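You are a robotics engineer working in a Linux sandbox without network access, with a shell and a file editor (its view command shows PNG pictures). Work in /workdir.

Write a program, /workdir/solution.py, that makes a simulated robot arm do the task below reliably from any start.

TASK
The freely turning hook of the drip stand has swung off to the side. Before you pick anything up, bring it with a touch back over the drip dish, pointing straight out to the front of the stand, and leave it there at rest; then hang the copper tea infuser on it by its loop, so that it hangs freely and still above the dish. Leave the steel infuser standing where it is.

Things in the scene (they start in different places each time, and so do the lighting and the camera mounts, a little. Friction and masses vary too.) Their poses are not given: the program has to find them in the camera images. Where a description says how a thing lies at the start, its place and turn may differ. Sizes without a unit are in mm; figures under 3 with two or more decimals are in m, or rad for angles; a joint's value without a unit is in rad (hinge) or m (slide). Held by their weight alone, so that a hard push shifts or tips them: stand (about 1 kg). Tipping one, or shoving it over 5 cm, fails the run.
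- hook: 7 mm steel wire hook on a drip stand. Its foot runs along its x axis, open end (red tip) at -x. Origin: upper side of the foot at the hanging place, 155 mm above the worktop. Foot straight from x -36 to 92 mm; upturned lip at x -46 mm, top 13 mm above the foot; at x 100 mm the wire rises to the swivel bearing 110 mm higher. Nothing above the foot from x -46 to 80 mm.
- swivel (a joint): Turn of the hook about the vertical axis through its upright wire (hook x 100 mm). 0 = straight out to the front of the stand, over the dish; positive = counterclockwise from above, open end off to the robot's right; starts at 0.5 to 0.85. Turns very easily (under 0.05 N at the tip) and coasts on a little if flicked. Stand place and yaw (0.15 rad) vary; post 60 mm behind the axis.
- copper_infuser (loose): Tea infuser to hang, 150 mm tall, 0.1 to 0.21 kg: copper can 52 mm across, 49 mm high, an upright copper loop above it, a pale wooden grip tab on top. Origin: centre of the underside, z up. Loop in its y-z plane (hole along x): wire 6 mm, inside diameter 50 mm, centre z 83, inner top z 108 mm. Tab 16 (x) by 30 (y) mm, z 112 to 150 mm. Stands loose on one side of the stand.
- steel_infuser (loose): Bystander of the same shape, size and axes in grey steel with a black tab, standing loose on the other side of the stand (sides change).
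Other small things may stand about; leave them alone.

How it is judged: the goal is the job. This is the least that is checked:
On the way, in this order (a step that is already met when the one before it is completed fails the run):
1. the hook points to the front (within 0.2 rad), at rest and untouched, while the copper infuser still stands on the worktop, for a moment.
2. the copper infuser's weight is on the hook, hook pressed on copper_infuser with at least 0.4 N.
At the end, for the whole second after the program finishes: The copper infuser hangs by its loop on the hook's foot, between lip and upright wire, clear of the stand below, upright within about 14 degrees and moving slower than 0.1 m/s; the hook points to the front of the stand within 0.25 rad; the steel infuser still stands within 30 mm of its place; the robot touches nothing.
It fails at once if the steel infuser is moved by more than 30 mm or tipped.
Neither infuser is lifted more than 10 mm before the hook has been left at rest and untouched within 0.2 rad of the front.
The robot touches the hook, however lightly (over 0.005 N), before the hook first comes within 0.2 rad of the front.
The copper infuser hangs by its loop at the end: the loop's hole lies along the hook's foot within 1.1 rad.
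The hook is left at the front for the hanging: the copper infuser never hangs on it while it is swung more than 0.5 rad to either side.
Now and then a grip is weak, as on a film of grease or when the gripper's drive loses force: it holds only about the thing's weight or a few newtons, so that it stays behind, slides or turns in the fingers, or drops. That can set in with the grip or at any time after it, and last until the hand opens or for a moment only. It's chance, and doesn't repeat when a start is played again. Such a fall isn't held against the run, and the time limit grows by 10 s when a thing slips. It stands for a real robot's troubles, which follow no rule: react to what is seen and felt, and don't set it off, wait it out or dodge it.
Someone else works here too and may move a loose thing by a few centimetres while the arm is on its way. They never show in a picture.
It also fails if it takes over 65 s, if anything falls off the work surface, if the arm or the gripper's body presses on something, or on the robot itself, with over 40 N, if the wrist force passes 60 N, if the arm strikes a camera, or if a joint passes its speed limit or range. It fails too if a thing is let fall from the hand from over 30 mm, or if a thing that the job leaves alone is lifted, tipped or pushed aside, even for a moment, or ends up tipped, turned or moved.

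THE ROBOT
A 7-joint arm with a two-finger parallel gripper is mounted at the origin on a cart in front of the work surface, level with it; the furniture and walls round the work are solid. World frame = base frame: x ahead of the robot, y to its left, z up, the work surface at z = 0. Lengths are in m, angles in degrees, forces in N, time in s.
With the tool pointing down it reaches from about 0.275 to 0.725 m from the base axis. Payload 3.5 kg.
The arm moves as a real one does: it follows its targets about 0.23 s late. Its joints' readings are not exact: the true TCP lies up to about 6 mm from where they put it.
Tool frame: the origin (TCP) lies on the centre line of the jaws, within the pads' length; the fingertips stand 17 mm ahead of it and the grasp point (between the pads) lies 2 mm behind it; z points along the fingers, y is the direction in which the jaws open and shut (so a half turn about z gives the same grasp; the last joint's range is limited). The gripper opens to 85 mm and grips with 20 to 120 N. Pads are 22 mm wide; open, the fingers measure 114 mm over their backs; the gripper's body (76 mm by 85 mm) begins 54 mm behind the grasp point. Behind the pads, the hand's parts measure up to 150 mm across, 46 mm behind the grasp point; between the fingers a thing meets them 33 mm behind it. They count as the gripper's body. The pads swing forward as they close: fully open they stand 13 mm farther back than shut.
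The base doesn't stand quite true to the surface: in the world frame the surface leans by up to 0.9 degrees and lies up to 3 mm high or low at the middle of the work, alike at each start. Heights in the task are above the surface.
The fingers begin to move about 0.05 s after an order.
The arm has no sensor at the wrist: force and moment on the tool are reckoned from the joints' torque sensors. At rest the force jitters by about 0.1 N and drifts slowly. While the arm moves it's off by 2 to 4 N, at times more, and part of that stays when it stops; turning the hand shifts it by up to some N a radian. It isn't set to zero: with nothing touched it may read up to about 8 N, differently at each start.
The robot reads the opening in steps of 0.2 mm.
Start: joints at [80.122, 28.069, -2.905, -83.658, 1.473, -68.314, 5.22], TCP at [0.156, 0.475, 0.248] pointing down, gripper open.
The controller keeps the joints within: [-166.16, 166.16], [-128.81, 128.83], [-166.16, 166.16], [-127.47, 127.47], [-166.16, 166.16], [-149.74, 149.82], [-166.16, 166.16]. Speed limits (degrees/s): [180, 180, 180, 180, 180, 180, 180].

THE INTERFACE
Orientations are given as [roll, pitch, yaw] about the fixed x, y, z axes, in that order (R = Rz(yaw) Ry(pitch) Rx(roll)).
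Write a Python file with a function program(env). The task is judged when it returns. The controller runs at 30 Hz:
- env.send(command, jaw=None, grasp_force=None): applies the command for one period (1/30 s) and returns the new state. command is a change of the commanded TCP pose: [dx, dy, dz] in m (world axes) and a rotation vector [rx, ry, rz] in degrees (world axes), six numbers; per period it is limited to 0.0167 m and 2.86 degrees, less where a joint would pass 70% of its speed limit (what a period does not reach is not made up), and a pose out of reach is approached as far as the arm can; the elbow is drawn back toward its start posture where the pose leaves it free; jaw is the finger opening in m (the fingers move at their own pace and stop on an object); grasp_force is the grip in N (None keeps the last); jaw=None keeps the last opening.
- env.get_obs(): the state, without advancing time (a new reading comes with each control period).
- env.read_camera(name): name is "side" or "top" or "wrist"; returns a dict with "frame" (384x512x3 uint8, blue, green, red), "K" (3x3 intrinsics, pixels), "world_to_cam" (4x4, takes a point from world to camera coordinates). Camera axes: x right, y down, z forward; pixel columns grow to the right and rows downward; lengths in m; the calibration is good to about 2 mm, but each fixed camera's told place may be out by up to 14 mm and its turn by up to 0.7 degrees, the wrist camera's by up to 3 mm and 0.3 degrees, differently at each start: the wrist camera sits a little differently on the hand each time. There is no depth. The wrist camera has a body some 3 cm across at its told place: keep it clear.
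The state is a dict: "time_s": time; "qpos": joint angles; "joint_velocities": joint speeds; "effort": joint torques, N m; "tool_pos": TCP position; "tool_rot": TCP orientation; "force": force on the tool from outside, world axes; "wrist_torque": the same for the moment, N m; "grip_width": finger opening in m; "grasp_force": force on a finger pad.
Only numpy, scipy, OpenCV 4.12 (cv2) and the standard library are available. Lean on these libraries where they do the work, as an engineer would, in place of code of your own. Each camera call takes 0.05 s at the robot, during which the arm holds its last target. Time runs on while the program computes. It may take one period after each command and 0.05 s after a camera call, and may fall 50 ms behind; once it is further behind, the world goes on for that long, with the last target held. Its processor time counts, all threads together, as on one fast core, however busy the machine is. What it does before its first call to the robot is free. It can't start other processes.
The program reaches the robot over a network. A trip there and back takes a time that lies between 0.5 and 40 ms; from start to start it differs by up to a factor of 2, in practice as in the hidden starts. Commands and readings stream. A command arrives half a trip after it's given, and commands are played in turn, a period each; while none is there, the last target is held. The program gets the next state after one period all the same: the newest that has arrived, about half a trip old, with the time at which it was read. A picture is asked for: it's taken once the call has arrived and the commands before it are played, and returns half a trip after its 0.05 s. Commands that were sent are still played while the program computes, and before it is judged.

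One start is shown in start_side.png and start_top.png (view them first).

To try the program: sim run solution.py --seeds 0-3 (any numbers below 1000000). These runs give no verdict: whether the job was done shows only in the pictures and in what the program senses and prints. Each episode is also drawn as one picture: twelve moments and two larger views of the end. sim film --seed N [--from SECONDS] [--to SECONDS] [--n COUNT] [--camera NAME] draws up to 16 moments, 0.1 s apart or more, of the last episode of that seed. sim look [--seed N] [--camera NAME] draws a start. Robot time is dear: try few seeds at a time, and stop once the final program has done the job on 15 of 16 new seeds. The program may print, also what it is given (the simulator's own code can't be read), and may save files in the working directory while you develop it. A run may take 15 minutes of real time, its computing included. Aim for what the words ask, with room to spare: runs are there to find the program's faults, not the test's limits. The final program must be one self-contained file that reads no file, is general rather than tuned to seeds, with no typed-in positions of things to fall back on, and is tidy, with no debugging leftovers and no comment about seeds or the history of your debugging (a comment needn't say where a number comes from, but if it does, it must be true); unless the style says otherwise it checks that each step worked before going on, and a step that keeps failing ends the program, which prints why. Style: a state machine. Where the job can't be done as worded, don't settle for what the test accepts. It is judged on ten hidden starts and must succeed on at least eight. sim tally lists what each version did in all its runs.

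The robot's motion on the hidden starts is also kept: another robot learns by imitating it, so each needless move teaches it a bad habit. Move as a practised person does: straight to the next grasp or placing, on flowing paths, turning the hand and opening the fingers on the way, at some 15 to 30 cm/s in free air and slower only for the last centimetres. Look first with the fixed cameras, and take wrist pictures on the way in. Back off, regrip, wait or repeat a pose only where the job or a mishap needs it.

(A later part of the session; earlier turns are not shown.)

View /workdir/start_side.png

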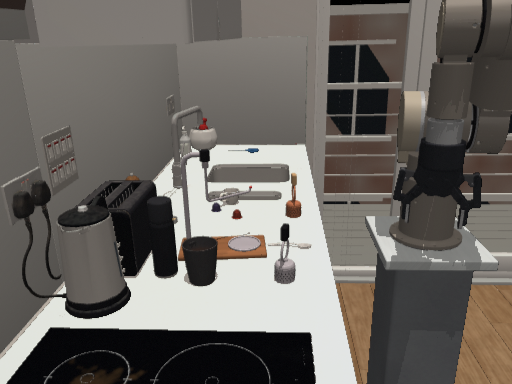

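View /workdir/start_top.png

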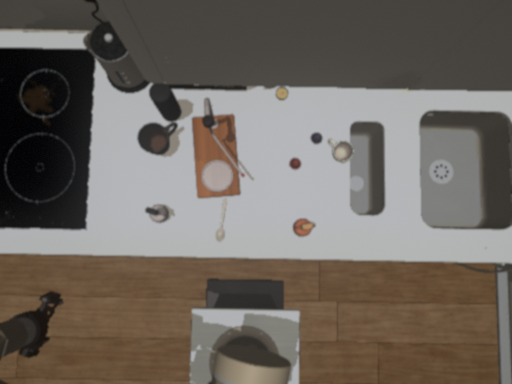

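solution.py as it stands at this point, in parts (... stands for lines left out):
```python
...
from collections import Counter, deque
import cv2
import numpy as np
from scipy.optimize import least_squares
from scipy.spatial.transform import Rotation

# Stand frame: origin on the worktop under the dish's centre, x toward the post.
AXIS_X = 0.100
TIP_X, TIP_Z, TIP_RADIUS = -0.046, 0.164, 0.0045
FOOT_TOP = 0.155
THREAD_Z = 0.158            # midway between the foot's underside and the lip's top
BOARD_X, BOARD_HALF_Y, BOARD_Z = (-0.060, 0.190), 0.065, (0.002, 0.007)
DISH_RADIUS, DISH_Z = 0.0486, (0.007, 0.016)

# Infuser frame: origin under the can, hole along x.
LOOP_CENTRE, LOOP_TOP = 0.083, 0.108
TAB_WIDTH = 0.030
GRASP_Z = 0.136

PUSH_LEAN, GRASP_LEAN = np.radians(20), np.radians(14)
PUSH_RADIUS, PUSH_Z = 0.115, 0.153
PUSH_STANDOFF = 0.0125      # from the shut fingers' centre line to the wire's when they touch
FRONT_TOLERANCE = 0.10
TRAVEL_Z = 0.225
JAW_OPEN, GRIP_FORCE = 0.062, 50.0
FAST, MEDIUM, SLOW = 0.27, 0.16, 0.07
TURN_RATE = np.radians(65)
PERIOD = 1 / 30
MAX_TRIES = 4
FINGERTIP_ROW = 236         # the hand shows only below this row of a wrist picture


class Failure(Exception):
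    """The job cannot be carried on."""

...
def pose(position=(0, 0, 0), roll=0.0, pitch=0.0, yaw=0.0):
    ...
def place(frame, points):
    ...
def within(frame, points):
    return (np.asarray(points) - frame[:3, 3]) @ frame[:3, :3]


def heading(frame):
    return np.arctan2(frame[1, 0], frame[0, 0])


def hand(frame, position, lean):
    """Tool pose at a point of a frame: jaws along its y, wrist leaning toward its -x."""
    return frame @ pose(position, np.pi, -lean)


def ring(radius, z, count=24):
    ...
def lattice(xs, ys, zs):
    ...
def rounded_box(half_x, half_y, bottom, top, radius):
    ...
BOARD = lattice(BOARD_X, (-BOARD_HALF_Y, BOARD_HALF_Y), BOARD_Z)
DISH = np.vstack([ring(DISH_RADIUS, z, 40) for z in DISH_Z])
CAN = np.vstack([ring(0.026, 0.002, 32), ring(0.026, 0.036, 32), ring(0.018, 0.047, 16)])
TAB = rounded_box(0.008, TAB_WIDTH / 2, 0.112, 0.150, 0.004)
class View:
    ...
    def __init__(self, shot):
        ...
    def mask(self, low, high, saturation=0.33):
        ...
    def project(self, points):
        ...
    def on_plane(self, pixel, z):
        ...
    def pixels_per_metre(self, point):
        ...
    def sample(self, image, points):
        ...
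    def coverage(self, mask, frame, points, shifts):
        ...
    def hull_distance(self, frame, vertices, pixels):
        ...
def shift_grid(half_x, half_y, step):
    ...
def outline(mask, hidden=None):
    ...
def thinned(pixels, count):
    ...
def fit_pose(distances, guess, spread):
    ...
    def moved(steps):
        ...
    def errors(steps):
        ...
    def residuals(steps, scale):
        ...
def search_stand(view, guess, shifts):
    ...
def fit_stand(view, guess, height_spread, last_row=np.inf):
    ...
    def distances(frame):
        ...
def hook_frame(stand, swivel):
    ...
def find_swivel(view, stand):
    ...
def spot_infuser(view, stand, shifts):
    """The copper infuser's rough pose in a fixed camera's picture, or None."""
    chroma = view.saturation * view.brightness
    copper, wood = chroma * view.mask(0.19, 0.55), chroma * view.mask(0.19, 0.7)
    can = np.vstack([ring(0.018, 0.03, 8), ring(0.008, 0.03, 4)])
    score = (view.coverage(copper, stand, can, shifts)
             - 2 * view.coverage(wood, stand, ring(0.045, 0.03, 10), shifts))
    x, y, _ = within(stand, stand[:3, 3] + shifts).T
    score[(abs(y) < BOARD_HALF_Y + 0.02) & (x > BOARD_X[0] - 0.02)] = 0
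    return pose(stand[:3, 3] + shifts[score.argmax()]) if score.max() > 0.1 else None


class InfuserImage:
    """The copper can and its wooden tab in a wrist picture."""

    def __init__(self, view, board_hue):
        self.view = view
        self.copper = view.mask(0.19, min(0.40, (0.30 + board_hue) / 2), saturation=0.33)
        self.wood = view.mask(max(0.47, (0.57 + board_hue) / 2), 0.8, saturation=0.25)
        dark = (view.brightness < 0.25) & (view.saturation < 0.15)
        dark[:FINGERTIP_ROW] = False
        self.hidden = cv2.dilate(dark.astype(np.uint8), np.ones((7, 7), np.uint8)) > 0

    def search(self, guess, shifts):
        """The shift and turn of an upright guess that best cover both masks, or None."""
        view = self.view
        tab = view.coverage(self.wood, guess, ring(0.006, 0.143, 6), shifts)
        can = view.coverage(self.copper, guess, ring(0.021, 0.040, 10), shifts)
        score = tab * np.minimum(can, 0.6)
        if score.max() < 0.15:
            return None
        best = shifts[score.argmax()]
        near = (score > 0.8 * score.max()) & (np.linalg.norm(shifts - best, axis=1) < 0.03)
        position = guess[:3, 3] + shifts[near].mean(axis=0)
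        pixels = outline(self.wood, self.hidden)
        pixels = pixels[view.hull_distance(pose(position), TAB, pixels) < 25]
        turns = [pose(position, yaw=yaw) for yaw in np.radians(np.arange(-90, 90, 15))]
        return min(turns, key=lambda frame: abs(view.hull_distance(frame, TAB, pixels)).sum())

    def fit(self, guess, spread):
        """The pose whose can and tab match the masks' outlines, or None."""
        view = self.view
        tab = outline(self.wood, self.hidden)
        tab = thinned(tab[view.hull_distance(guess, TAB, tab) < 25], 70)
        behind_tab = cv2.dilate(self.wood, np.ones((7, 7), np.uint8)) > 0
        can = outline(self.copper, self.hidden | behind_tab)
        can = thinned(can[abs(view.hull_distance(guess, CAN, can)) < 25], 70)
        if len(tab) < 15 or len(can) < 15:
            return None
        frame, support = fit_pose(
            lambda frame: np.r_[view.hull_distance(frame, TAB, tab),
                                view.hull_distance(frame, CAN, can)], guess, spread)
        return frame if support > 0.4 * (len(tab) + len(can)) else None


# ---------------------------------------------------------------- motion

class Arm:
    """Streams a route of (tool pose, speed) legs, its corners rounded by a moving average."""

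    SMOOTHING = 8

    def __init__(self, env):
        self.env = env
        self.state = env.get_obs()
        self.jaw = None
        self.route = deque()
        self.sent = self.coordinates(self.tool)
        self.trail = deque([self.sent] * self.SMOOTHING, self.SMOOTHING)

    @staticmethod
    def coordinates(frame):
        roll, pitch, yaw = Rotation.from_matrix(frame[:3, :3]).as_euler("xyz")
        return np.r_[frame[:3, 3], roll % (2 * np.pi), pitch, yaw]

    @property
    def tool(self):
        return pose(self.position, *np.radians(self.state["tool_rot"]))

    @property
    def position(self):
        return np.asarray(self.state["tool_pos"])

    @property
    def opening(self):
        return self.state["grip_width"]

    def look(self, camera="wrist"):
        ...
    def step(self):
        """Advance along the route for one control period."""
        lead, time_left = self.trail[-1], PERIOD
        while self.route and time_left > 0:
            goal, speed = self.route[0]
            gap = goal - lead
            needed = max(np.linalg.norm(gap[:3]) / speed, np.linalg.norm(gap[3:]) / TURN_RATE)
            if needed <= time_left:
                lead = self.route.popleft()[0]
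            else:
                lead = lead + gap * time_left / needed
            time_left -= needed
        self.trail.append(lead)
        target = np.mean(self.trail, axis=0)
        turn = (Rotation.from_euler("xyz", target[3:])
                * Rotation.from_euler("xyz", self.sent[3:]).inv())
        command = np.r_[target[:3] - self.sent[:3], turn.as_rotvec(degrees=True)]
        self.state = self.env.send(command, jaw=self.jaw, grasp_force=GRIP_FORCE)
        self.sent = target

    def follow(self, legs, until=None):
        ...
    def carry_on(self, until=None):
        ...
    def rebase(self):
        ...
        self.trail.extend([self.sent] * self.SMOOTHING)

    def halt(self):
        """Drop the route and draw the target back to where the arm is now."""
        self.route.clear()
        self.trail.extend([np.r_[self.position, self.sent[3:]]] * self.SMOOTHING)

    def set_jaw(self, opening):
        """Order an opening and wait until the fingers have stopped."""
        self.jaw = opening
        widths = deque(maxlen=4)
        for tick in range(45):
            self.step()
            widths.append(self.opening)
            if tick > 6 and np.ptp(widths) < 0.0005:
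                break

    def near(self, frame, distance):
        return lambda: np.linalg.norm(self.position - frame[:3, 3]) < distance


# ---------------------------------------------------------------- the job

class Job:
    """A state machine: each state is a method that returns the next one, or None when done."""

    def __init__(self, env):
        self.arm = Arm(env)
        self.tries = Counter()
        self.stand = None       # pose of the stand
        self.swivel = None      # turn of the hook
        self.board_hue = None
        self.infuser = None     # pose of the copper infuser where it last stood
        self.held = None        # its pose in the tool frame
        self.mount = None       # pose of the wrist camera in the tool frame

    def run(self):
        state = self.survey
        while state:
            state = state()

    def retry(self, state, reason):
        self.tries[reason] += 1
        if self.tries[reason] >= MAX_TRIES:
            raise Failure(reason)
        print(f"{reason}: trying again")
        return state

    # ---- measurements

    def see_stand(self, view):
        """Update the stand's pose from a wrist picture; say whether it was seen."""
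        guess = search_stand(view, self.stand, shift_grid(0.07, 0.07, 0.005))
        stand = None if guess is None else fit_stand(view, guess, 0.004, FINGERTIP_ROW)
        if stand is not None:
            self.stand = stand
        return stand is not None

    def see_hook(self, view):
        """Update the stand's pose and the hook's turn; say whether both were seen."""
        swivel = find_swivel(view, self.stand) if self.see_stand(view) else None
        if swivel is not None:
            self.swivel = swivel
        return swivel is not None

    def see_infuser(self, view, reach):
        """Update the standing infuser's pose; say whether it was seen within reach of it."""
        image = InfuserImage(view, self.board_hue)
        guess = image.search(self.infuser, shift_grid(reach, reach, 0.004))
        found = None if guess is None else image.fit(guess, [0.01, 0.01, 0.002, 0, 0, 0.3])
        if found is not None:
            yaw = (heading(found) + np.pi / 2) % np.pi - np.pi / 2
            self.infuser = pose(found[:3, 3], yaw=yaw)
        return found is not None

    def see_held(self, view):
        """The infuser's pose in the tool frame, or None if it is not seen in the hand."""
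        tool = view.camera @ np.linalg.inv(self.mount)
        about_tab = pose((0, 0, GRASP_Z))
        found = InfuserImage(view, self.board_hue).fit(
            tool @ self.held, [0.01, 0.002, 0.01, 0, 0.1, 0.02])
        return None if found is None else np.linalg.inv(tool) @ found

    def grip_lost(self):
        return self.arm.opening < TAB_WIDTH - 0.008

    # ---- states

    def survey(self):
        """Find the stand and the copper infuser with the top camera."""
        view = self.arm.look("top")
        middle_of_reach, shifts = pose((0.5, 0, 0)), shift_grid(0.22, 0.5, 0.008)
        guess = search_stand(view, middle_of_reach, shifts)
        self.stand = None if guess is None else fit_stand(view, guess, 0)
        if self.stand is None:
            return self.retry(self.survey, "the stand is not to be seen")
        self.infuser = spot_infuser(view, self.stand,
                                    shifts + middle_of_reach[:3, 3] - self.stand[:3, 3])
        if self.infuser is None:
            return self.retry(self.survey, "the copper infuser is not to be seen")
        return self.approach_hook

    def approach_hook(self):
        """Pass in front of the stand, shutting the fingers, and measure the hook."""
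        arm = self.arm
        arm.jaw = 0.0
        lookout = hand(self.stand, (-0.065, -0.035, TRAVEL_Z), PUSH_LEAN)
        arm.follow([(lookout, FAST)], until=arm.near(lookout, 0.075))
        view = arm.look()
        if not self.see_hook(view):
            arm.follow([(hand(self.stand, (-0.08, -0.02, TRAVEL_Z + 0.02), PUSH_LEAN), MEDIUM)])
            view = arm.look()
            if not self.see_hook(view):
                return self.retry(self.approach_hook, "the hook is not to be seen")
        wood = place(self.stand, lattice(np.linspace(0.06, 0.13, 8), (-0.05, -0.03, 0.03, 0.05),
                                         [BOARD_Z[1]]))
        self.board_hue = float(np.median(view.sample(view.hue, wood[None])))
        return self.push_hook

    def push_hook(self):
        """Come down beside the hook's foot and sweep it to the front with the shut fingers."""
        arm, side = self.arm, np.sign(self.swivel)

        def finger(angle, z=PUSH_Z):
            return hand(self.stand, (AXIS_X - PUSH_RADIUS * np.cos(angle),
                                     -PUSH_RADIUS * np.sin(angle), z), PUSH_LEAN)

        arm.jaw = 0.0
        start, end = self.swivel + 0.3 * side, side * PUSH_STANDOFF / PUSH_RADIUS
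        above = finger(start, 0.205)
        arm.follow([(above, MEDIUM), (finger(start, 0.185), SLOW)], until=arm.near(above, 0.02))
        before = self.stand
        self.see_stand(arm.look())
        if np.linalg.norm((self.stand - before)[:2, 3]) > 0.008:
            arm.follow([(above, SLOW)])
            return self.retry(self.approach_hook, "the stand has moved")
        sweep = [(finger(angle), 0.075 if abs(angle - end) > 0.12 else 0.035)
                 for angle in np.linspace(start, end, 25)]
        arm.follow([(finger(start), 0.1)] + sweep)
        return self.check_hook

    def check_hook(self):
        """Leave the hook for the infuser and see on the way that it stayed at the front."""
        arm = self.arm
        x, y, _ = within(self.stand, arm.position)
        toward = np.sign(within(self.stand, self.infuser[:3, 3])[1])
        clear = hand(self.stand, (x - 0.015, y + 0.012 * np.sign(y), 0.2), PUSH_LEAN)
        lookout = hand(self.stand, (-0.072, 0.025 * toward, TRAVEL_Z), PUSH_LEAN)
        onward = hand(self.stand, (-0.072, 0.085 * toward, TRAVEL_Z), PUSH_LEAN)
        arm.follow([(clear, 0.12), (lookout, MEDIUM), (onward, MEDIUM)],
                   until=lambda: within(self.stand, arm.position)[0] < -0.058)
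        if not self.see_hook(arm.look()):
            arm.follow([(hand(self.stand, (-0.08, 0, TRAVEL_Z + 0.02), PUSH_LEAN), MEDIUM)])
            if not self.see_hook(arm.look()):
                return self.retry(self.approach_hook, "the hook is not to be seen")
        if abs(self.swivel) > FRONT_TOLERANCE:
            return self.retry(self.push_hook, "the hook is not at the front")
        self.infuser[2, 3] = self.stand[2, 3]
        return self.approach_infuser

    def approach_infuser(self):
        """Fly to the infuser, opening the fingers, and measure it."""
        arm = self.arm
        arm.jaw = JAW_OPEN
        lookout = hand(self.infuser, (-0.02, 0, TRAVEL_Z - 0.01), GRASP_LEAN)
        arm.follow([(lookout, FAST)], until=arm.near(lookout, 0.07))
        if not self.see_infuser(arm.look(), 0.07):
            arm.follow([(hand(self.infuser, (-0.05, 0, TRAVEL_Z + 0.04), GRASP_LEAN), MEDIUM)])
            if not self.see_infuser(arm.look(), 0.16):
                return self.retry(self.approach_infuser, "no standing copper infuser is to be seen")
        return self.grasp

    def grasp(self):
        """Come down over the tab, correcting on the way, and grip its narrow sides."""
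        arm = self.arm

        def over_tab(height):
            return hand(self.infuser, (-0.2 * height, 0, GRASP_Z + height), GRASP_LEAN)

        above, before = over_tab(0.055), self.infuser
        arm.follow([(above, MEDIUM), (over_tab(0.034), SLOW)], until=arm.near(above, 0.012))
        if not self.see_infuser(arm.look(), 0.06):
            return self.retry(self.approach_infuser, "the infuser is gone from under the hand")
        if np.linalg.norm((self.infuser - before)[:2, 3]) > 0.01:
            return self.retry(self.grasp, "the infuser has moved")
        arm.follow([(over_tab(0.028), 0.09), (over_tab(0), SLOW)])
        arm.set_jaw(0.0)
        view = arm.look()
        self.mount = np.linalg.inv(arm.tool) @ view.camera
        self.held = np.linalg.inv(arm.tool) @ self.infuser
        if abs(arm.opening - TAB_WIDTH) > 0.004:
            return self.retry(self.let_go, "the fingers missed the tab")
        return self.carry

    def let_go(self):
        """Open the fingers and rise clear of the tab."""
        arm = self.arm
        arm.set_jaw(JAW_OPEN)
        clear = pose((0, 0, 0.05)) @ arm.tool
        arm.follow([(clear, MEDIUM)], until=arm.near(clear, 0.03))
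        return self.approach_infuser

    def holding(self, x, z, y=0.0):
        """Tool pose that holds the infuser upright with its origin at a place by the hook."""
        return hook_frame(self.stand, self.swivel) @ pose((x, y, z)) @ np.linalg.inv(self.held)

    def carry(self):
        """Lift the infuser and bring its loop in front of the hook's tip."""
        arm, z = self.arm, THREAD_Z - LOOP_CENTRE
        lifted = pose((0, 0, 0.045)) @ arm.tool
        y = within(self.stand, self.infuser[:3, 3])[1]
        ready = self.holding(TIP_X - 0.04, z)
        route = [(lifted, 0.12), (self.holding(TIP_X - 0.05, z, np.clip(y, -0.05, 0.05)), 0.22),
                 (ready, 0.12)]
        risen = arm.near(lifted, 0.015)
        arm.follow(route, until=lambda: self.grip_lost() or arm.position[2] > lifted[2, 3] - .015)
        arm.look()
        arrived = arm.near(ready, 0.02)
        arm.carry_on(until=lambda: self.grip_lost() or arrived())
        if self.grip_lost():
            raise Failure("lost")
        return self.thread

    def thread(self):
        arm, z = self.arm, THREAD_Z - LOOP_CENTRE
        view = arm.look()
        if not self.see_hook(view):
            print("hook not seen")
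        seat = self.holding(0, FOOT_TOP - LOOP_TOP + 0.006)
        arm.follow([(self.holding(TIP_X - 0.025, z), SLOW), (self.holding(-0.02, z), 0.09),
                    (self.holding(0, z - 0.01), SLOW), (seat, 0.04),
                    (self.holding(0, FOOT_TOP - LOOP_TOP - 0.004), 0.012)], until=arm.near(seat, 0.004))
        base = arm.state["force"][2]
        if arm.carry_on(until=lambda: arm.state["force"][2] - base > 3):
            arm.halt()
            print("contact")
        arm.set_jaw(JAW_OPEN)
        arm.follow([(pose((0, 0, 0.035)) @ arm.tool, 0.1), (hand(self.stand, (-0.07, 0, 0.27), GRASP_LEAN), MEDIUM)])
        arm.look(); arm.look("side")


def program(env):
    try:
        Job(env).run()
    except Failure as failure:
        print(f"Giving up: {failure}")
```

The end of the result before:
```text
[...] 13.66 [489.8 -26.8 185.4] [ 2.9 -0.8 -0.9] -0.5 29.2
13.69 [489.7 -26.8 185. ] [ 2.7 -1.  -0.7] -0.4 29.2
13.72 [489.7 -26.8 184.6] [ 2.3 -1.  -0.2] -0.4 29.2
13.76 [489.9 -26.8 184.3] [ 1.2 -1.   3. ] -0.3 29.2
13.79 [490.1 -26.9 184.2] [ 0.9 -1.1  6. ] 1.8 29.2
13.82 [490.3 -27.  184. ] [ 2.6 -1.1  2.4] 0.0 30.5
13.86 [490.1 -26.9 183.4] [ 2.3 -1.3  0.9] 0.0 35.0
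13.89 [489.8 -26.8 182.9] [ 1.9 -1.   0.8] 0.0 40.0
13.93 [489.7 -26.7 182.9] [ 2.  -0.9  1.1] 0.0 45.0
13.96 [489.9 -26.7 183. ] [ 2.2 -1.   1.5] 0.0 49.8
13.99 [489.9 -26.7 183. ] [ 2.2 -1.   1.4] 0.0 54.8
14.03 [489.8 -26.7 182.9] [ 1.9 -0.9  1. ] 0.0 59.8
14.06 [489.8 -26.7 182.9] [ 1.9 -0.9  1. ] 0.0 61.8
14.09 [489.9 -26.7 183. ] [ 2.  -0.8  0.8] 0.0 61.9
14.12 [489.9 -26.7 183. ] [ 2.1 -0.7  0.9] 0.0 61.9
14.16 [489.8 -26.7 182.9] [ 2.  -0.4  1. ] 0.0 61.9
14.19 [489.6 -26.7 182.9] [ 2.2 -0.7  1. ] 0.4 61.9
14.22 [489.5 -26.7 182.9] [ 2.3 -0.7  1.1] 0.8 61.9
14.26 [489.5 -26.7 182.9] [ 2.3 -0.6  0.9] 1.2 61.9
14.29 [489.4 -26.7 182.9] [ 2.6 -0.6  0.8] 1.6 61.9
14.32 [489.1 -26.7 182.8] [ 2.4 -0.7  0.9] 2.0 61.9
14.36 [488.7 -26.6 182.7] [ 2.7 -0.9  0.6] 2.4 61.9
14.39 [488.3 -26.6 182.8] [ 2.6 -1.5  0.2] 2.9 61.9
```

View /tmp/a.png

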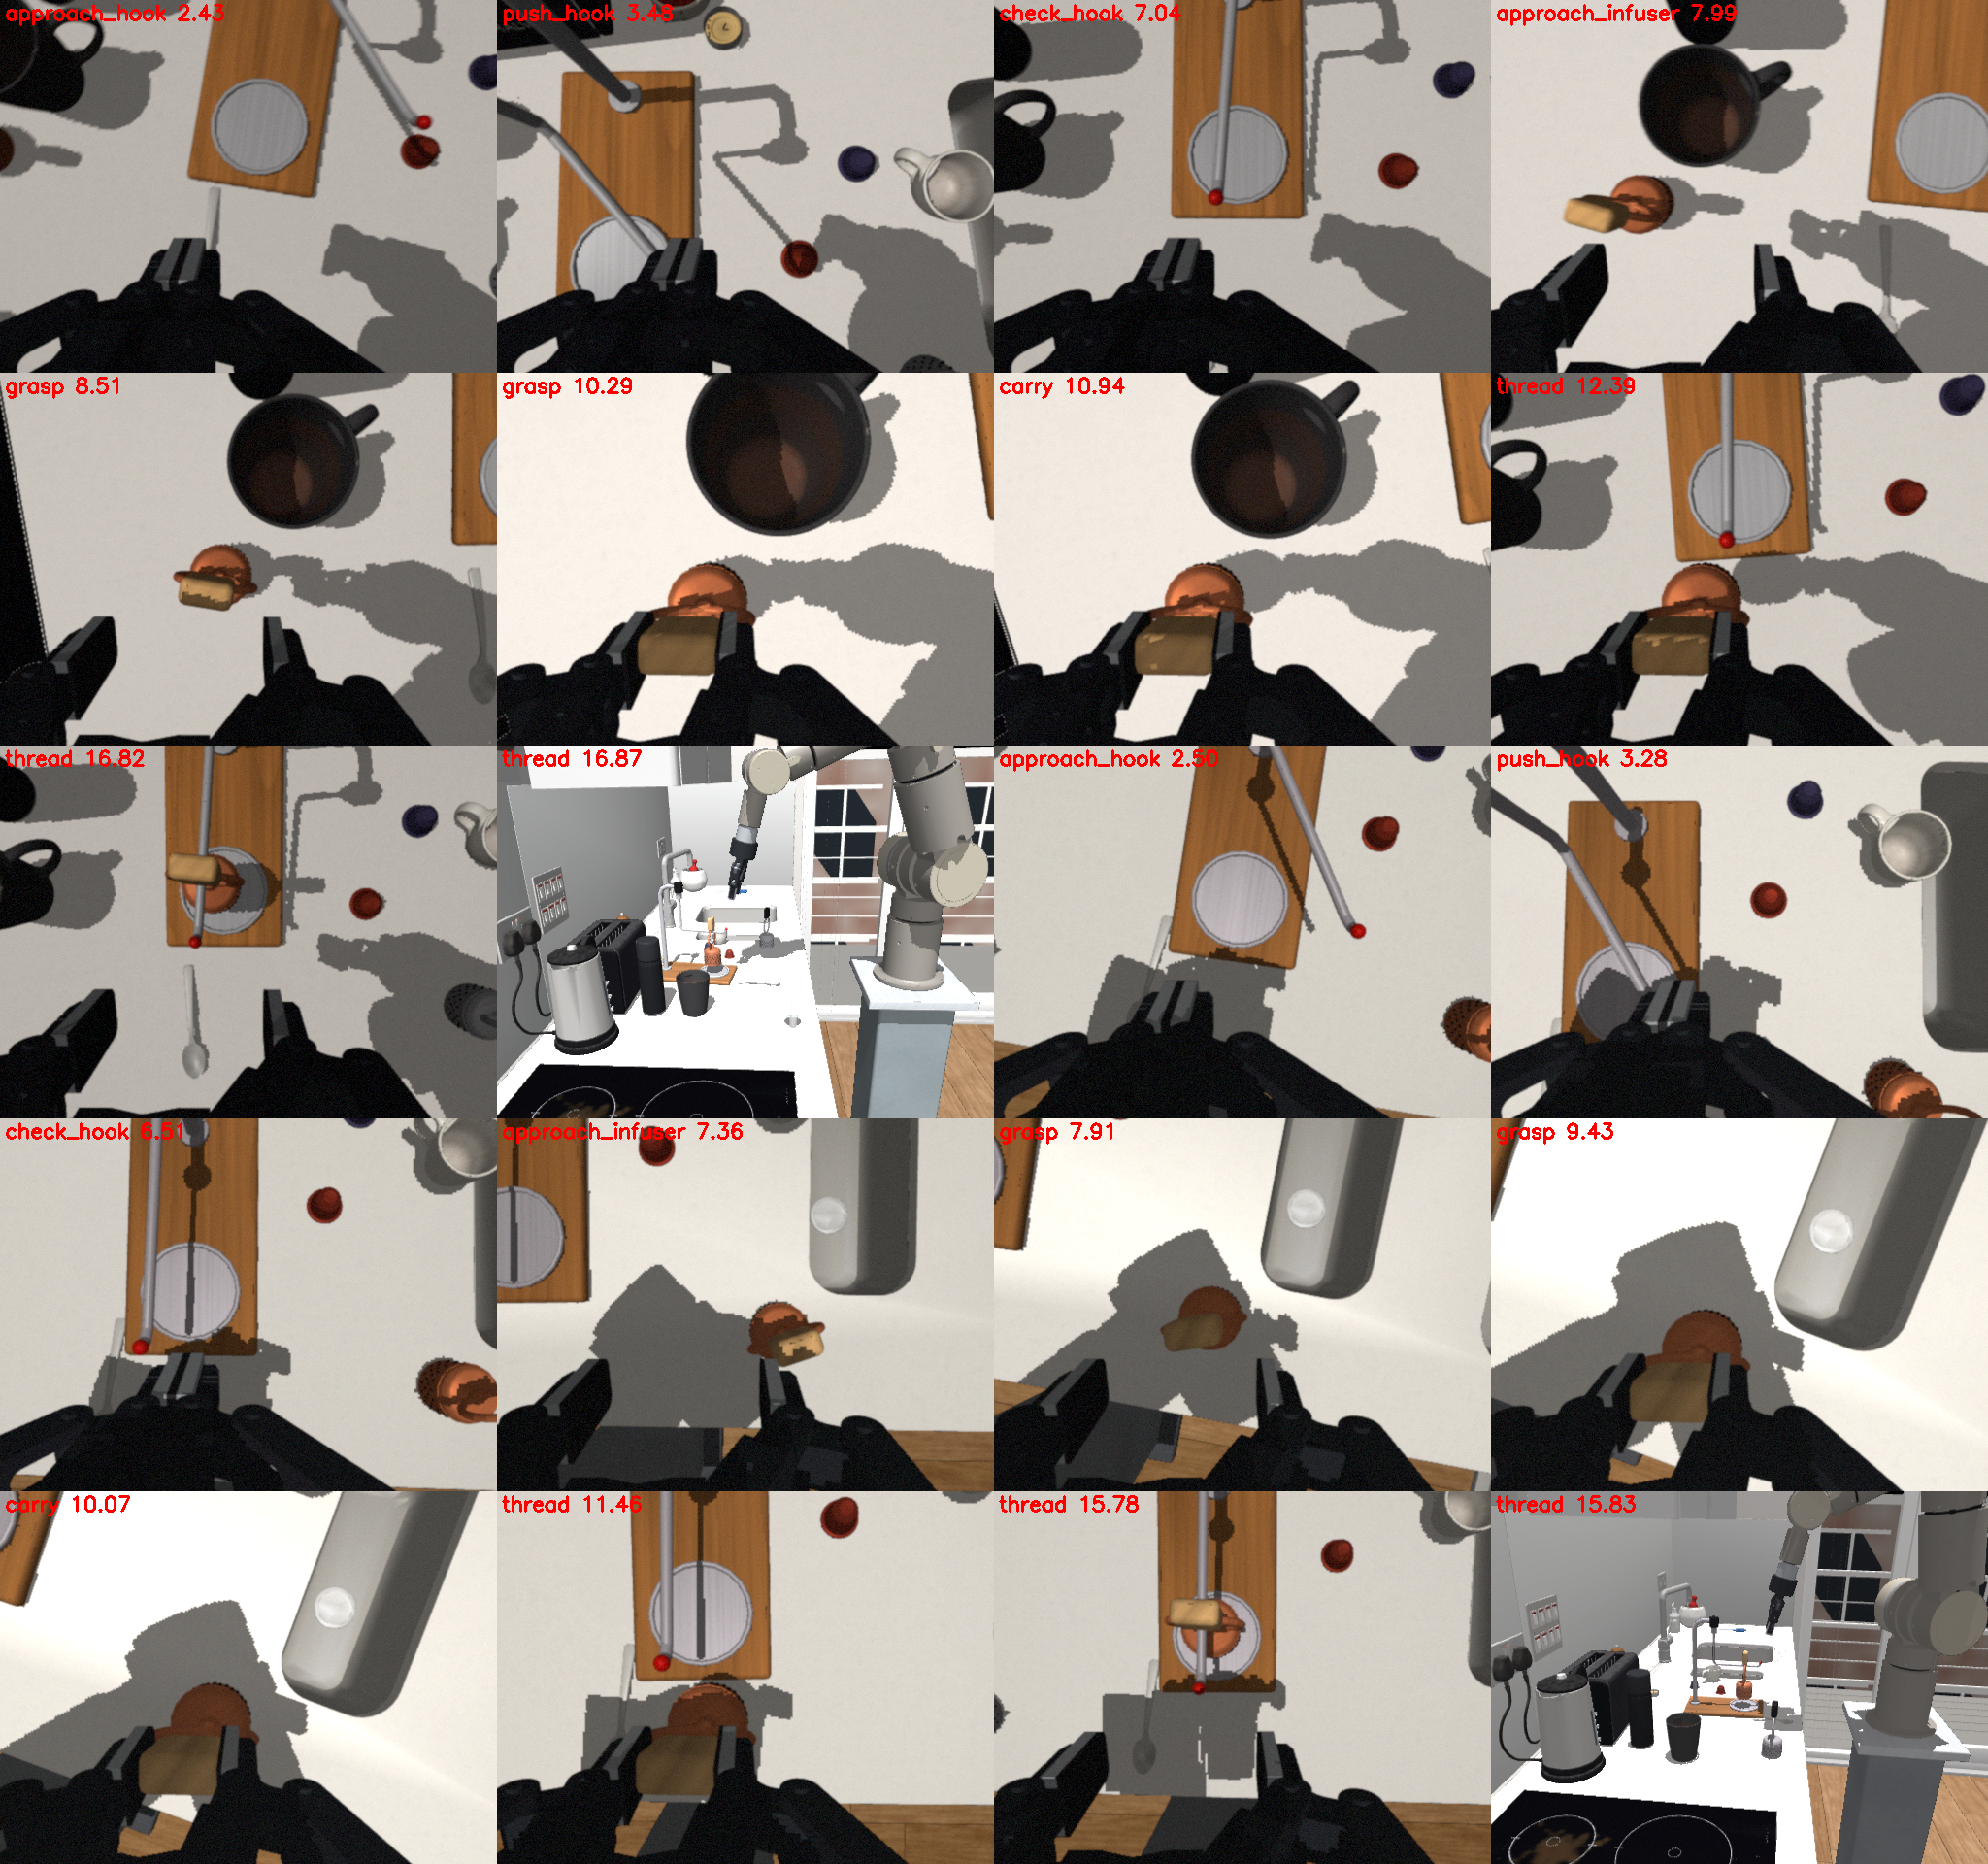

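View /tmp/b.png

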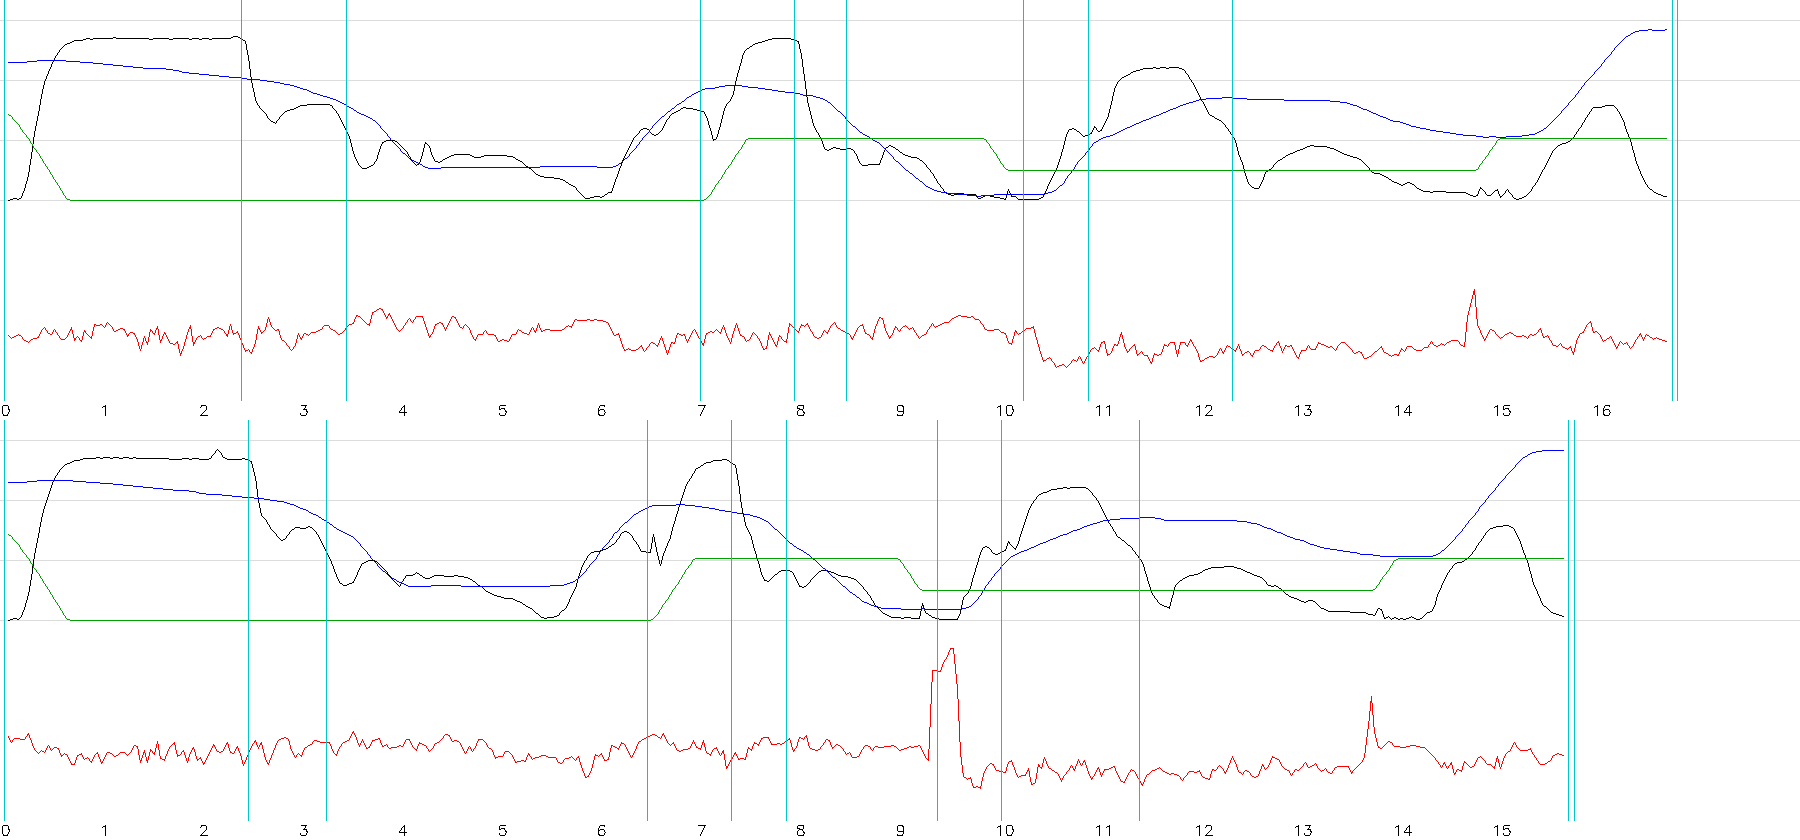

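```bash
cd /workdir; python3 - <<'E'
s=open('solution.py').read()
def rep(a,b):
    global s
    assert a in s,a
    s=s.replace(a,b)
rep("PUSH_STANDOFF = 0.0125 ","PUSH_STANDOFF = 0.014  ")
rep("JAW_OPEN, GRIP_FORCE = 0.062, 50.0","JAW_OPEN, GRIP_FORCE = 0.062, 40.0")
rep("GRASP_Z = 0.136\n","GRASP_Z = 0.136\nHANGING_Z = FOOT_TOP - LOOP_TOP\nTHREADING_Z = LIP_MIDDLE - LOOP_CENTRE + 0.002\n")
rep("THREAD_Z = 0.158            # midway","LIP_MIDDLE = 0.158          # midway")
rep("PERIOD = 1 / 30\n","PERIOD, MAX_STEP = 1 / 30, 0.016\n")
rep('''    def fit(self, guess, spread):
        """The pose whose can and tab match the masks' outlines, or None."""
        view = self.view
''','''    def fit(self, guess, spread, pivot=0.0):
        """The pose, turning about a height on the axis, that matches the outlines, or None."""
        view, lift = self.view, np.array([0, 0, pivot])
''')
rep('''            lambda frame: np.r_[view.hull_distance(frame, TAB, tab),
                                view.hull_distance(frame, CAN, can)], guess, spread)
        return frame if support > 0.4 * (len(tab) + len(can)) else None''','''            lambda frame: np.r_[view.hull_distance(frame, TAB - lift, tab),
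                                view.hull_distance(frame, CAN - lift, can)],
            guess @ pose(lift), spread)
        return frame @ pose(-lift) if support > 0.4 * (len(tab) + len(can)) else None''')
rep('''def hand(frame''','''def tilt(frame):
    return np.arccos(min(1.0, frame[2, 2]))


def displacement(frame, other):
    return np.linalg.norm((frame - other)[:2, 3])


def hand(frame''')
rep('''        self.route = deque()
''','''        self.route = deque()
        self.forces = deque([self.state["force"][2]], 14)
''')
rep('''        turn = (Rotation''','''        stride = np.linalg.norm(target[:3] - self.sent[:3])
        if stride > MAX_STEP:
            target = self.sent + (target - self.sent) * MAX_STEP / stride
        turn = (Rotation''')
rep('''        self.sent = target
''','''        self.sent = target
        self.forces.append(self.state["force"][2])
''')
a=s.index("    def set_jaw");b=s.index("    def near(")
s=s[:a]+'''    def wait(self, seconds, until=None):
        for _ in range(round(seconds / PERIOD)):
            if until and until():
                break
            self.step()

    def close_jaw(self):
        """Shut the fingers and wait until they have stopped."""
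        self.jaw = 0.0
        self.wait(0.2)
        for _ in range(15):
            before = self.opening
            self.wait(2 * PERIOD)
            if before - self.opening < 0.0005:
                break

    def open_jaw(self):
        """Open the fingers and wait until they are clear of the tab."""
        self.jaw = JAW_OPEN
        self.wait(1.0, until=lambda: self.opening > JAW_OPEN - 0.01)

    def pushed_up(self, force):
        """Whether the upward force on the tool has just risen by this much."""
        return self.forces[-1] - np.median(self.forces) > force

'''+s[b:]
a=s.index("class Job:")
s=s[:a]+'''class Job:
    """A state machine: each state is a method that returns the next one, or None when done."""

    def __init__(self, env):
        self.arm = Arm(env)
        self.tries = Counter()
        self.stand = None       # pose of the stand
        self.swivel = None      # turn of the hook
        self.board_hue = None
        self.infuser = None     # pose of the copper infuser where it last stood
        self.held = None        # its pose in the tool frame
        self.mount = None       # pose of the wrist camera in the tool frame

    def run(self):
        state = self.survey
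        while state:
            state = state()

    def retry(self, state, reason):
        self.tries[reason] += 1
        if self.tries[reason] >= MAX_TRIES:
            raise Failure(reason)
        print(f"{reason}: trying again")
        return state

    # ---- measurements

    @property
    def hook(self):
        return hook_frame(self.stand, self.swivel)

    def see_stand(self, view):
        """Update the stand's pose from a wrist picture; say whether it was seen."""
        guess = search_stand(view, self.stand, shift_grid(0.07, 0.07, 0.005))
        stand = None if guess is None else fit_stand(view, guess, 0.003, FINGERTIP_ROW)
        if stand is not None:
            self.stand = stand
        return stand is not None

    def see_hook(self, view):
        """Update the stand's pose and the hook's turn; say whether both were seen."""
        swivel = find_swivel(view, self.stand) if self.see_stand(view) else None
        if swivel is not None:
            self.swivel = swivel
        return swivel is not None

    def measure_hook(self):
        """See the hook from here, or failing that from a standstill higher up."""
        view = self.arm.look()
        for y in (-0.03, 0.02):
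            if self.see_hook(view):
                return view
            self.arm.follow([(hand(self.stand, (-0.09, y, TRAVEL_Z + 0.03), PUSH_LEAN), MEDIUM)])
            view = self.arm.look()
        if not self.see_hook(view):
            raise Failure("the hook is not to be seen")
        return view

    def support_height(self, position):
        """Height of what a thing at this place stands on: the board or the worktop."""
        x, y, _ = within(self.stand, position)
        on_board = BOARD_X[0] < x < BOARD_X[1] and abs(y) < BOARD_HALF_Y
        return self.stand[2, 3] + (0.012 if on_board else 0.0)

    def see_infuser(self, view, reach):
        """Update the standing infuser's pose; say whether it was seen within reach of it."""
        image = InfuserImage(view, self.board_hue)
        guess = image.search(self.infuser, shift_grid(reach, reach, 0.004))
        if guess is None:
            return False
        guess[2, 3] = self.support_height(guess[:3, 3])
        found = image.fit(guess, [0.01, 0.01, 0.002, 0, 0, 0.3])
        if found is not None:
            yaw = (heading(found) + np.pi / 2) % np.pi - np.pi / 2   # either face may lead
            self.infuser = pose(found[:3, 3], yaw=yaw)
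        return found is not None

    def see_held(self, view):
        """Update the infuser's pose in the hand; say whether it was seen there."""
        tool = view.camera @ np.linalg.inv(self.mount)
        found = InfuserImage(view, self.board_hue).fit(
            tool @ self.held, [0.004, 0.001, 0.012, 0, 0.1, 0.01], pivot=GRASP_Z)
        if found is not None:
            self.held = np.linalg.inv(tool) @ found
        return found is not None

    def see_hanging(self, view):
        """The infuser's pose if it hangs on the hook's foot, else None."""
        image = InfuserImage(view, self.board_hue)
        guess = image.search(self.hook @ pose((0, 0, HANGING_Z)), shift_grid(0.06, 0.03, 0.004))
        found = None if guess is None else image.fit(
            guess, [0.01, 0.01, 0.015, 0.1, 0.1, 0.3], pivot=LOOP_TOP)
        if found is None:
            return None
        x, y, z = within(self.hook, place(found, (0, 0, LOOP_TOP)))
        return found if TIP_X < x < AXIS_X and abs(y) < 0.015 and abs(z - FOOT_TOP) < 0.015 else None

    def grip_lost(self):
        return self.arm.opening < TAB_WIDTH - 0.008

    def holding(self, x, y, z):
        """Tool pose that holds the infuser upright at a place in the hook's frame."""
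        return self.hook @ pose((x, y, z)) @ np.linalg.inv(self.held)

    # ---- states: turning the hook

    def survey(self):
        """Find the stand and the copper infuser with the top camera."""
        view = self.arm.look("top")
        middle_of_reach, shifts = pose((0.5, 0, 0)), shift_grid(0.22, 0.5, 0.008)
        guess = search_stand(view, middle_of_reach, shifts)
        self.stand = None if guess is None else fit_stand(view, guess, 0)
        if self.stand is None:
            return self.retry(self.survey, "the stand is not to be seen")
        self.infuser = spot_infuser(view, self.stand,
                                    shifts + middle_of_reach[:3, 3] - self.stand[:3, 3])
        if self.infuser is None:
            return self.retry(self.survey, "the copper infuser is not to be seen")
        return self.approach_hook

    def approach_hook(self):
        """Pass in front of the stand, shutting the fingers, and measure the hook."""
        arm = self.arm
        arm.jaw = 0.0
        lookout = hand(self.stand, (-0.065, -0.035, TRAVEL_Z), PUSH_LEAN)
        arm.follow([(lookout, FAST)], until=arm.near(lookout, 0.07))
        view = self.measure_hook()
        wood = lattice(np.linspace(0.06, 0.13, 8), (-0.05, -0.03, 0.03, 0.05), [BOARD_Z[1]])
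        self.board_hue = float(np.median(view.sample(view.hue, place(self.stand, wood)[None])))
        return self.push_hook if abs(self.swivel) > FRONT_TOLERANCE else self.approach_infuser

    def push_hook(self):
        """Come down beside the hook's foot and sweep it to the front with the shut fingers."""
        arm, side = self.arm, np.sign(self.swivel)
        start, end = abs(self.swivel) + 0.3, PUSH_STANDOFF / PUSH_RADIUS

        def finger(angle, z=PUSH_Z):
            return hand(self.stand, (AXIS_X - PUSH_RADIUS * np.cos(angle),
                                     -side * PUSH_RADIUS * np.sin(angle), z), PUSH_LEAN)

        def finger_angle(position):
            x, y, _ = within(self.stand, position)
            return np.arctan2(-side * y, AXIS_X - x)

        def sweep(first):
            return [(finger(angle), 0.075 if angle > end + 0.12 else 0.035)
                    for angle in np.linspace(max(first, end), end, 25)]

        above = finger(start, 0.205)
        arm.follow([(above, MEDIUM), (finger(start, 0.185), SLOW)], until=arm.near(above, 0.02))
        before = self.stand
        self.see_stand(arm.look())
        if displacement(self.stand, before) > 0.008:
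            return self.retry(self.push_hook, "the stand has moved")
        arm.follow([(finger(start), 0.1)] + sweep(start),
                   until=lambda: arm.position[2] < PUSH_Z + 0.014 or arm.pushed_up(6))
        blocked = arm.pushed_up(6)
        if blocked:
            arm.halt()
        self.see_stand(arm.look())
        if blocked or finger_angle(arm.position) < abs(self.swivel) + end / 2:
            clear = pose((0, 0, 0.05)) @ arm.tool
            arm.follow([(clear, MEDIUM)], until=arm.near(clear, 0.025))
            return self.retry(self.approach_hook, "the fingers did not get beside the hook")
        arm.follow(sweep(finger_angle(arm.lead)),
                   until=lambda: finger_angle(arm.position) < end + 0.33)
        self.see_stand(arm.look())
        arm.follow(sweep(finger_angle(arm.lead)))
        return self.check_hook

    def check_hook(self):
        """Leave the hook for the infuser and see on the way that it stayed at the front."""
        arm = self.arm
        x, y, _ = within(self.stand, arm.position)
        toward = np.sign(within(self.stand, self.infuser[:3, 3])[1])
        clear = hand(self.stand, (x - 0.015, y + 0.012 * np.sign(y), 0.2), PUSH_LEAN)
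        lookout = hand(self.stand, (-0.072, 0.025 * toward, TRAVEL_Z), PUSH_LEAN)
        onward = hand(self.stand, (-0.072, 0.085 * toward, TRAVEL_Z), PUSH_LEAN)
        arm.follow([(clear, 0.12), (lookout, MEDIUM), (onward, MEDIUM)],
                   until=lambda: within(self.stand, arm.position)[0] < -0.06)
        self.measure_hook()
        if abs(self.swivel) > FRONT_TOLERANCE:
            return self.retry(self.push_hook, "the hook did not stay at the front")
        return self.approach_infuser

    # ---- states: hanging the infuser

    def approach_infuser(self):
        """Fly to the infuser, opening the fingers, and measure it."""
        arm = self.arm
        arm.jaw = JAW_OPEN
        self.infuser[2, 3] = self.support_height(self.infuser[:3, 3])
        lookout = hand(self.infuser, (-0.02, 0, TRAVEL_Z - 0.01), GRASP_LEAN)
        arm.follow([(lookout, FAST)], until=arm.near(lookout, 0.07))
        if not self.see_infuser(arm.look(), 0.07):
            arm.follow([(hand(self.infuser, (-0.05, 0, TRAVEL_Z + 0.04), GRASP_LEAN), MEDIUM)])
            if not self.see_infuser(arm.look(), 0.16):
                return self.retry(self.approach_infuser, "no standing copper infuser is to be seen")
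        return self.grasp

    def grasp(self):
        """Come down over the tab, correcting on the way, and grip its narrow sides."""
        arm = self.arm

        def over_tab(height):
            return hand(self.infuser, (-0.2 * height, 0, GRASP_Z + height), GRASP_LEAN)

        arm.follow([(over_tab(0.055), MEDIUM), (over_tab(0.034), SLOW)],
                   until=arm.near(over_tab(0.055), 0.012))
        for height in (0.036, 0.010, 0.003):
            before = self.infuser
            if not self.see_infuser(arm.look(), 0.06) or displacement(self.infuser, before) > 0.009:
                return self.retry(self.let_go, "the infuser has moved")
            level = over_tab(height)[2, 3]
            arm.follow([(over_tab(0), 0.08)],
                       until=lambda: arm.position[2] < level or arm.pushed_up(6))
            if arm.pushed_up(6):
                arm.halt()
                return self.retry(self.let_go, "the fingers came down on something")
        arm.close_jaw()
        view = arm.look()
        self.mount = np.linalg.inv(arm.tool) @ view.camera
        self.held = np.linalg.inv(arm.tool) @ self.infuser
        if abs(arm.opening - TAB_WIDTH) > 0.004 or not self.see_held(view):
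            return self.retry(self.let_go, "the fingers missed the tab")
        return self.carry

    def carry(self):
        """Lift the infuser, check that it comes along, and bring it in front of the hook."""
        arm, gripped = self.arm, self.held
        lifted, low = pose((0, 0, 0.06)) @ arm.tool, arm.position[2]
        y = np.clip(within(self.hook, self.infuser[:3, 3])[1], -0.05, 0.05)
        ready = self.holding(TIP_X - 0.04, 0, THREADING_Z)
        arm.follow([(lifted, 0.13), (self.holding(TIP_X - 0.05, y, THREADING_Z), 0.22),
                    (ready, 0.12)], until=lambda: arm.position[2] > low + 0.015)
        if not self.see_held(arm.look()) or np.linalg.norm((self.held - gripped)[:3, 3]) > 0.008:
            return self.retry(self.set_down, "the infuser slid in the fingers")
        arrived = arm.near(ready, 0.02)
        arm.carry_on(until=lambda: self.grip_lost() or arrived())
        return self.recover if self.grip_lost() else self.thread

    def thread(self):
        """Measure hook and infuser in one picture, then pass the loop over the lip."""
        arm = self.arm
        view = arm.look()
        if not (self.see_held(view) and self.see_hook(view)):
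            arm.follow([(self.holding(TIP_X - 0.06, 0, THREADING_Z), SLOW)], until=self.grip_lost)
            if self.grip_lost():
                return self.recover
            return self.retry(self.thread, "hook and held infuser are not both to be seen")
        if abs(self.swivel) > 2 * FRONT_TOLERANCE:
            return self.retry(self.set_down, "the hook has left the front")
        past_lip = self.holding(-0.03, 0, THREADING_Z)
        arrived = arm.near(past_lip, 0.006)
        arm.follow([(self.holding(TIP_X - 0.028, 0, THREADING_Z), 0.09), (past_lip, 0.09),
                    (self.holding(0, 0, THREADING_Z - 0.006), SLOW)],
                   until=lambda: self.grip_lost() or arrived())
        if self.grip_lost():
            return self.recover
        self.see_held(arm.look())
        return self.lower

    def lower(self):
        """Lower the loop until the hook's foot carries it, then let go."""
        arm = self.arm
        touched = arm.follow([(self.holding(0, 0, HANGING_Z + 0.014), SLOW),
                              (self.holding(0, 0, HANGING_Z + 0.004), 0.04),
                              (self.holding(0, 0, HANGING_Z - 0.010), 0.014)],
                             until=lambda: self.grip_lost() or arm.pushed_up(2.5))
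        arm.halt()
        arm.step()
        if self.grip_lost():
            return self.recover
        self.see_held(arm.look())
        gap = within(self.hook, (arm.tool @ self.held)[:3, 3])[2] - HANGING_Z
        if gap > 0.008:
            return self.retry(self.lower, "the loop is not down on the hook")
        if not touched and gap < -0.006:
            arm.follow([(self.holding(0, 0, THREADING_Z), SLOW),
                        (self.holding(TIP_X - 0.045, 0, THREADING_Z), 0.09)], until=self.grip_lost)
            return self.retry(self.thread, "the hook did not take the infuser's weight")
        arm.open_jaw()
        return self.inspect

    def inspect(self):
        """Draw back and see that the infuser hangs still on the hook, at the front."""
        arm = self.arm
        arm.follow([(hand(self.stand, (-0.075, 0, 0.265), GRASP_LEAN), MEDIUM)])
        places = deque(maxlen=3)
        for _ in range(40):
            view = arm.look()
            self.see_hook(view)
            infuser = self.see_hanging(view)
            if infuser is None:
                self.tries["unseen"] += 1
                if self.tries["unseen"] % 3 == 0:
                    self.infuser = pose(place(self.stand, (TIP_X, 0, 0)), yaw=heading(self.stand))
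                    return self.retry(self.approach_infuser, "the infuser is not on the hook")
                continue
            places.append(infuser[:2, 3])
            if len(places) == places.maxlen and np.ptp(places, axis=0).max() < 0.004:
                if abs(self.swivel) > 2 * FRONT_TOLERANCE:
                    raise Failure("the infuser hangs, but the hook has swung aside")
                print("The copper infuser hangs still above the dish.")
                return None
            arm.wait(0.1)
        raise Failure("the infuser does not come to rest on the hook")

    # ---- states: mishaps

    def set_down(self):
        """Stand the infuser back where it came from, to grip it anew."""
        arm = self.arm

        def over_place(height):
            return pose((0, 0, height)) @ self.infuser @ np.linalg.inv(self.held)

        if displacement(arm.tool, over_place(0)) > 0.03:
            arm.follow([(over_place(0.06), MEDIUM)],
                       until=lambda: self.grip_lost() or arm.near(over_place(0.06), 0.03)())
            if self.grip_lost():
                return self.recover
        arm.follow([(over_place(0.006), 0.12), (over_place(0.004), 0.01)])
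        arm.follow([(over_place(-0.004), 0.015)], until=lambda: arm.pushed_up(2.5))
        arm.halt()
        return self.let_go

    def let_go(self):
        """Open the fingers and rise clear of the tab."""
        arm = self.arm
        arm.open_jaw()
        clear = arm.tool
        clear[2, 3] = self.infuser[2, 3] + GRASP_Z + 0.06
        arm.follow([(clear, MEDIUM)], until=lambda: arm.position[2] > clear[2, 3] - 0.02)
        if abs(self.swivel) > 2 * FRONT_TOLERANCE:
            return self.approach_hook
        return self.approach_infuser

    def recover(self):
        """The infuser has dropped out of the fingers: look for it on the hook or below."""
        fell_from = self.arm.tool @ self.held
        self.infuser = pose(fell_from[:3, 3], yaw=heading(fell_from))
        self.arm.jaw = JAW_OPEN
        x, y, _ = within(self.hook, fell_from[:3, 3])
        by_hook = x > TIP_X - 0.015 and abs(y) < 0.03
        return self.retry(self.inspect if by_hook else self.approach_infuser,
                          "the infuser dropped out of the fingers")


def program(env):
    try:
        Job(env).run()
    except Failure as failure:
        print(f"Giving up: {failure}")
'''
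rep('''    @property
    def opening''','''    @property
    def lead(self):
        """How far along the route the target has got; the arm trails it."""
        return self.trail[-1][:3]

    @property
    def opening''')
open('solution.py','w').write(s)
E
cat > /tmp/t3.py <<'E'
import sys;sys.path.insert(0,'/workdir')
import pickle,glob,time
from solution import *
def f(T): return 'None' if T is None else str((T[:3,3]*1000).round(1))+str(Rotation.from_matrix(T[:3,:3]).as_euler('xyz',degrees=True).round(1))
class E:
    def __init__(s,p): s.p=p
    def get_obs(s): return s.p['obs']
for fn in sorted(glob.glob('d/run_*')):
    log,pics=pickle.load(open(fn,'rb'))
    for p in pics:
        if p['name']!='wrist' or p['mem']['held'] is None: continue
        j=Job(E(p));vars(j).update(p['mem']);v=View(p);h=j.held
        if p is pics[-2]: print('hang',f(np.linalg.inv(j.hook)@j.see_hanging(v)));continue
        for d in(pose(),pose((0,0,.015)),pose((0,0,-.015)),pose((0,0,.136),pitch=.15)@pose((0,0,-.136))):
            j.held=h@d;ok=j.see_held(v);print(p['tag'],ok,f(np.linalg.inv(h)@j.held))
E
python3 /tmp/t3.py
```

```text
carry True [-0.1  0.  -3.5][ 0.  -0.4 -0.4]
carry True [-0.1 -0.7  0.1][-0.   0.1 -0.1]
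carry True [-0.1  0.1 -3.9][ 0.  -0.4 -0.4]
carry True [-0.2  0.  -3.6][-0.  -0.4 -0.5]
thread True [ 0.2  0.  -4.2][ 0.  -0.6 -0.4]
thread True [ 0.2 -0.2 -2.3][ 0.  -0.4 -0.2]
thread True [ 0.2  0.1 -4.6][ 0.  -0.7 -0.4]
thread True [ 0.2 -0.  -4.3][-0.  -0.6 -0.4]
hang [ 4.1 -1.6 39. ][-1.1 -0.8 -2.6]
carry True [-0.4  1.6 -8.4][ 0.  -1.1 -0.6]
carry True [-0.3  1.5 -8. ][ 0.  -1.  -0.6]
carry True [-0.4  1.6 -8.8][ 0.  -1.1 -0.6]
carry True [-0.4  1.5 -8.4][-0.  -1.1 -0.6]
thread True [-0.4  1.6 -7.7][ 0.  -1.  -0.5]
thread True [-0.3  1.5 -7.3][ 0.  -0.9 -0.5]
thread True [-0.4  1.6 -8.1][ 0.  -1.  -0.5]
thread True [-0.4  1.5 -7.7][-0.  -0.9 -0.4]
hang [ 3.8 -0.  37. ][-1.  -0.7 -0.7]
```

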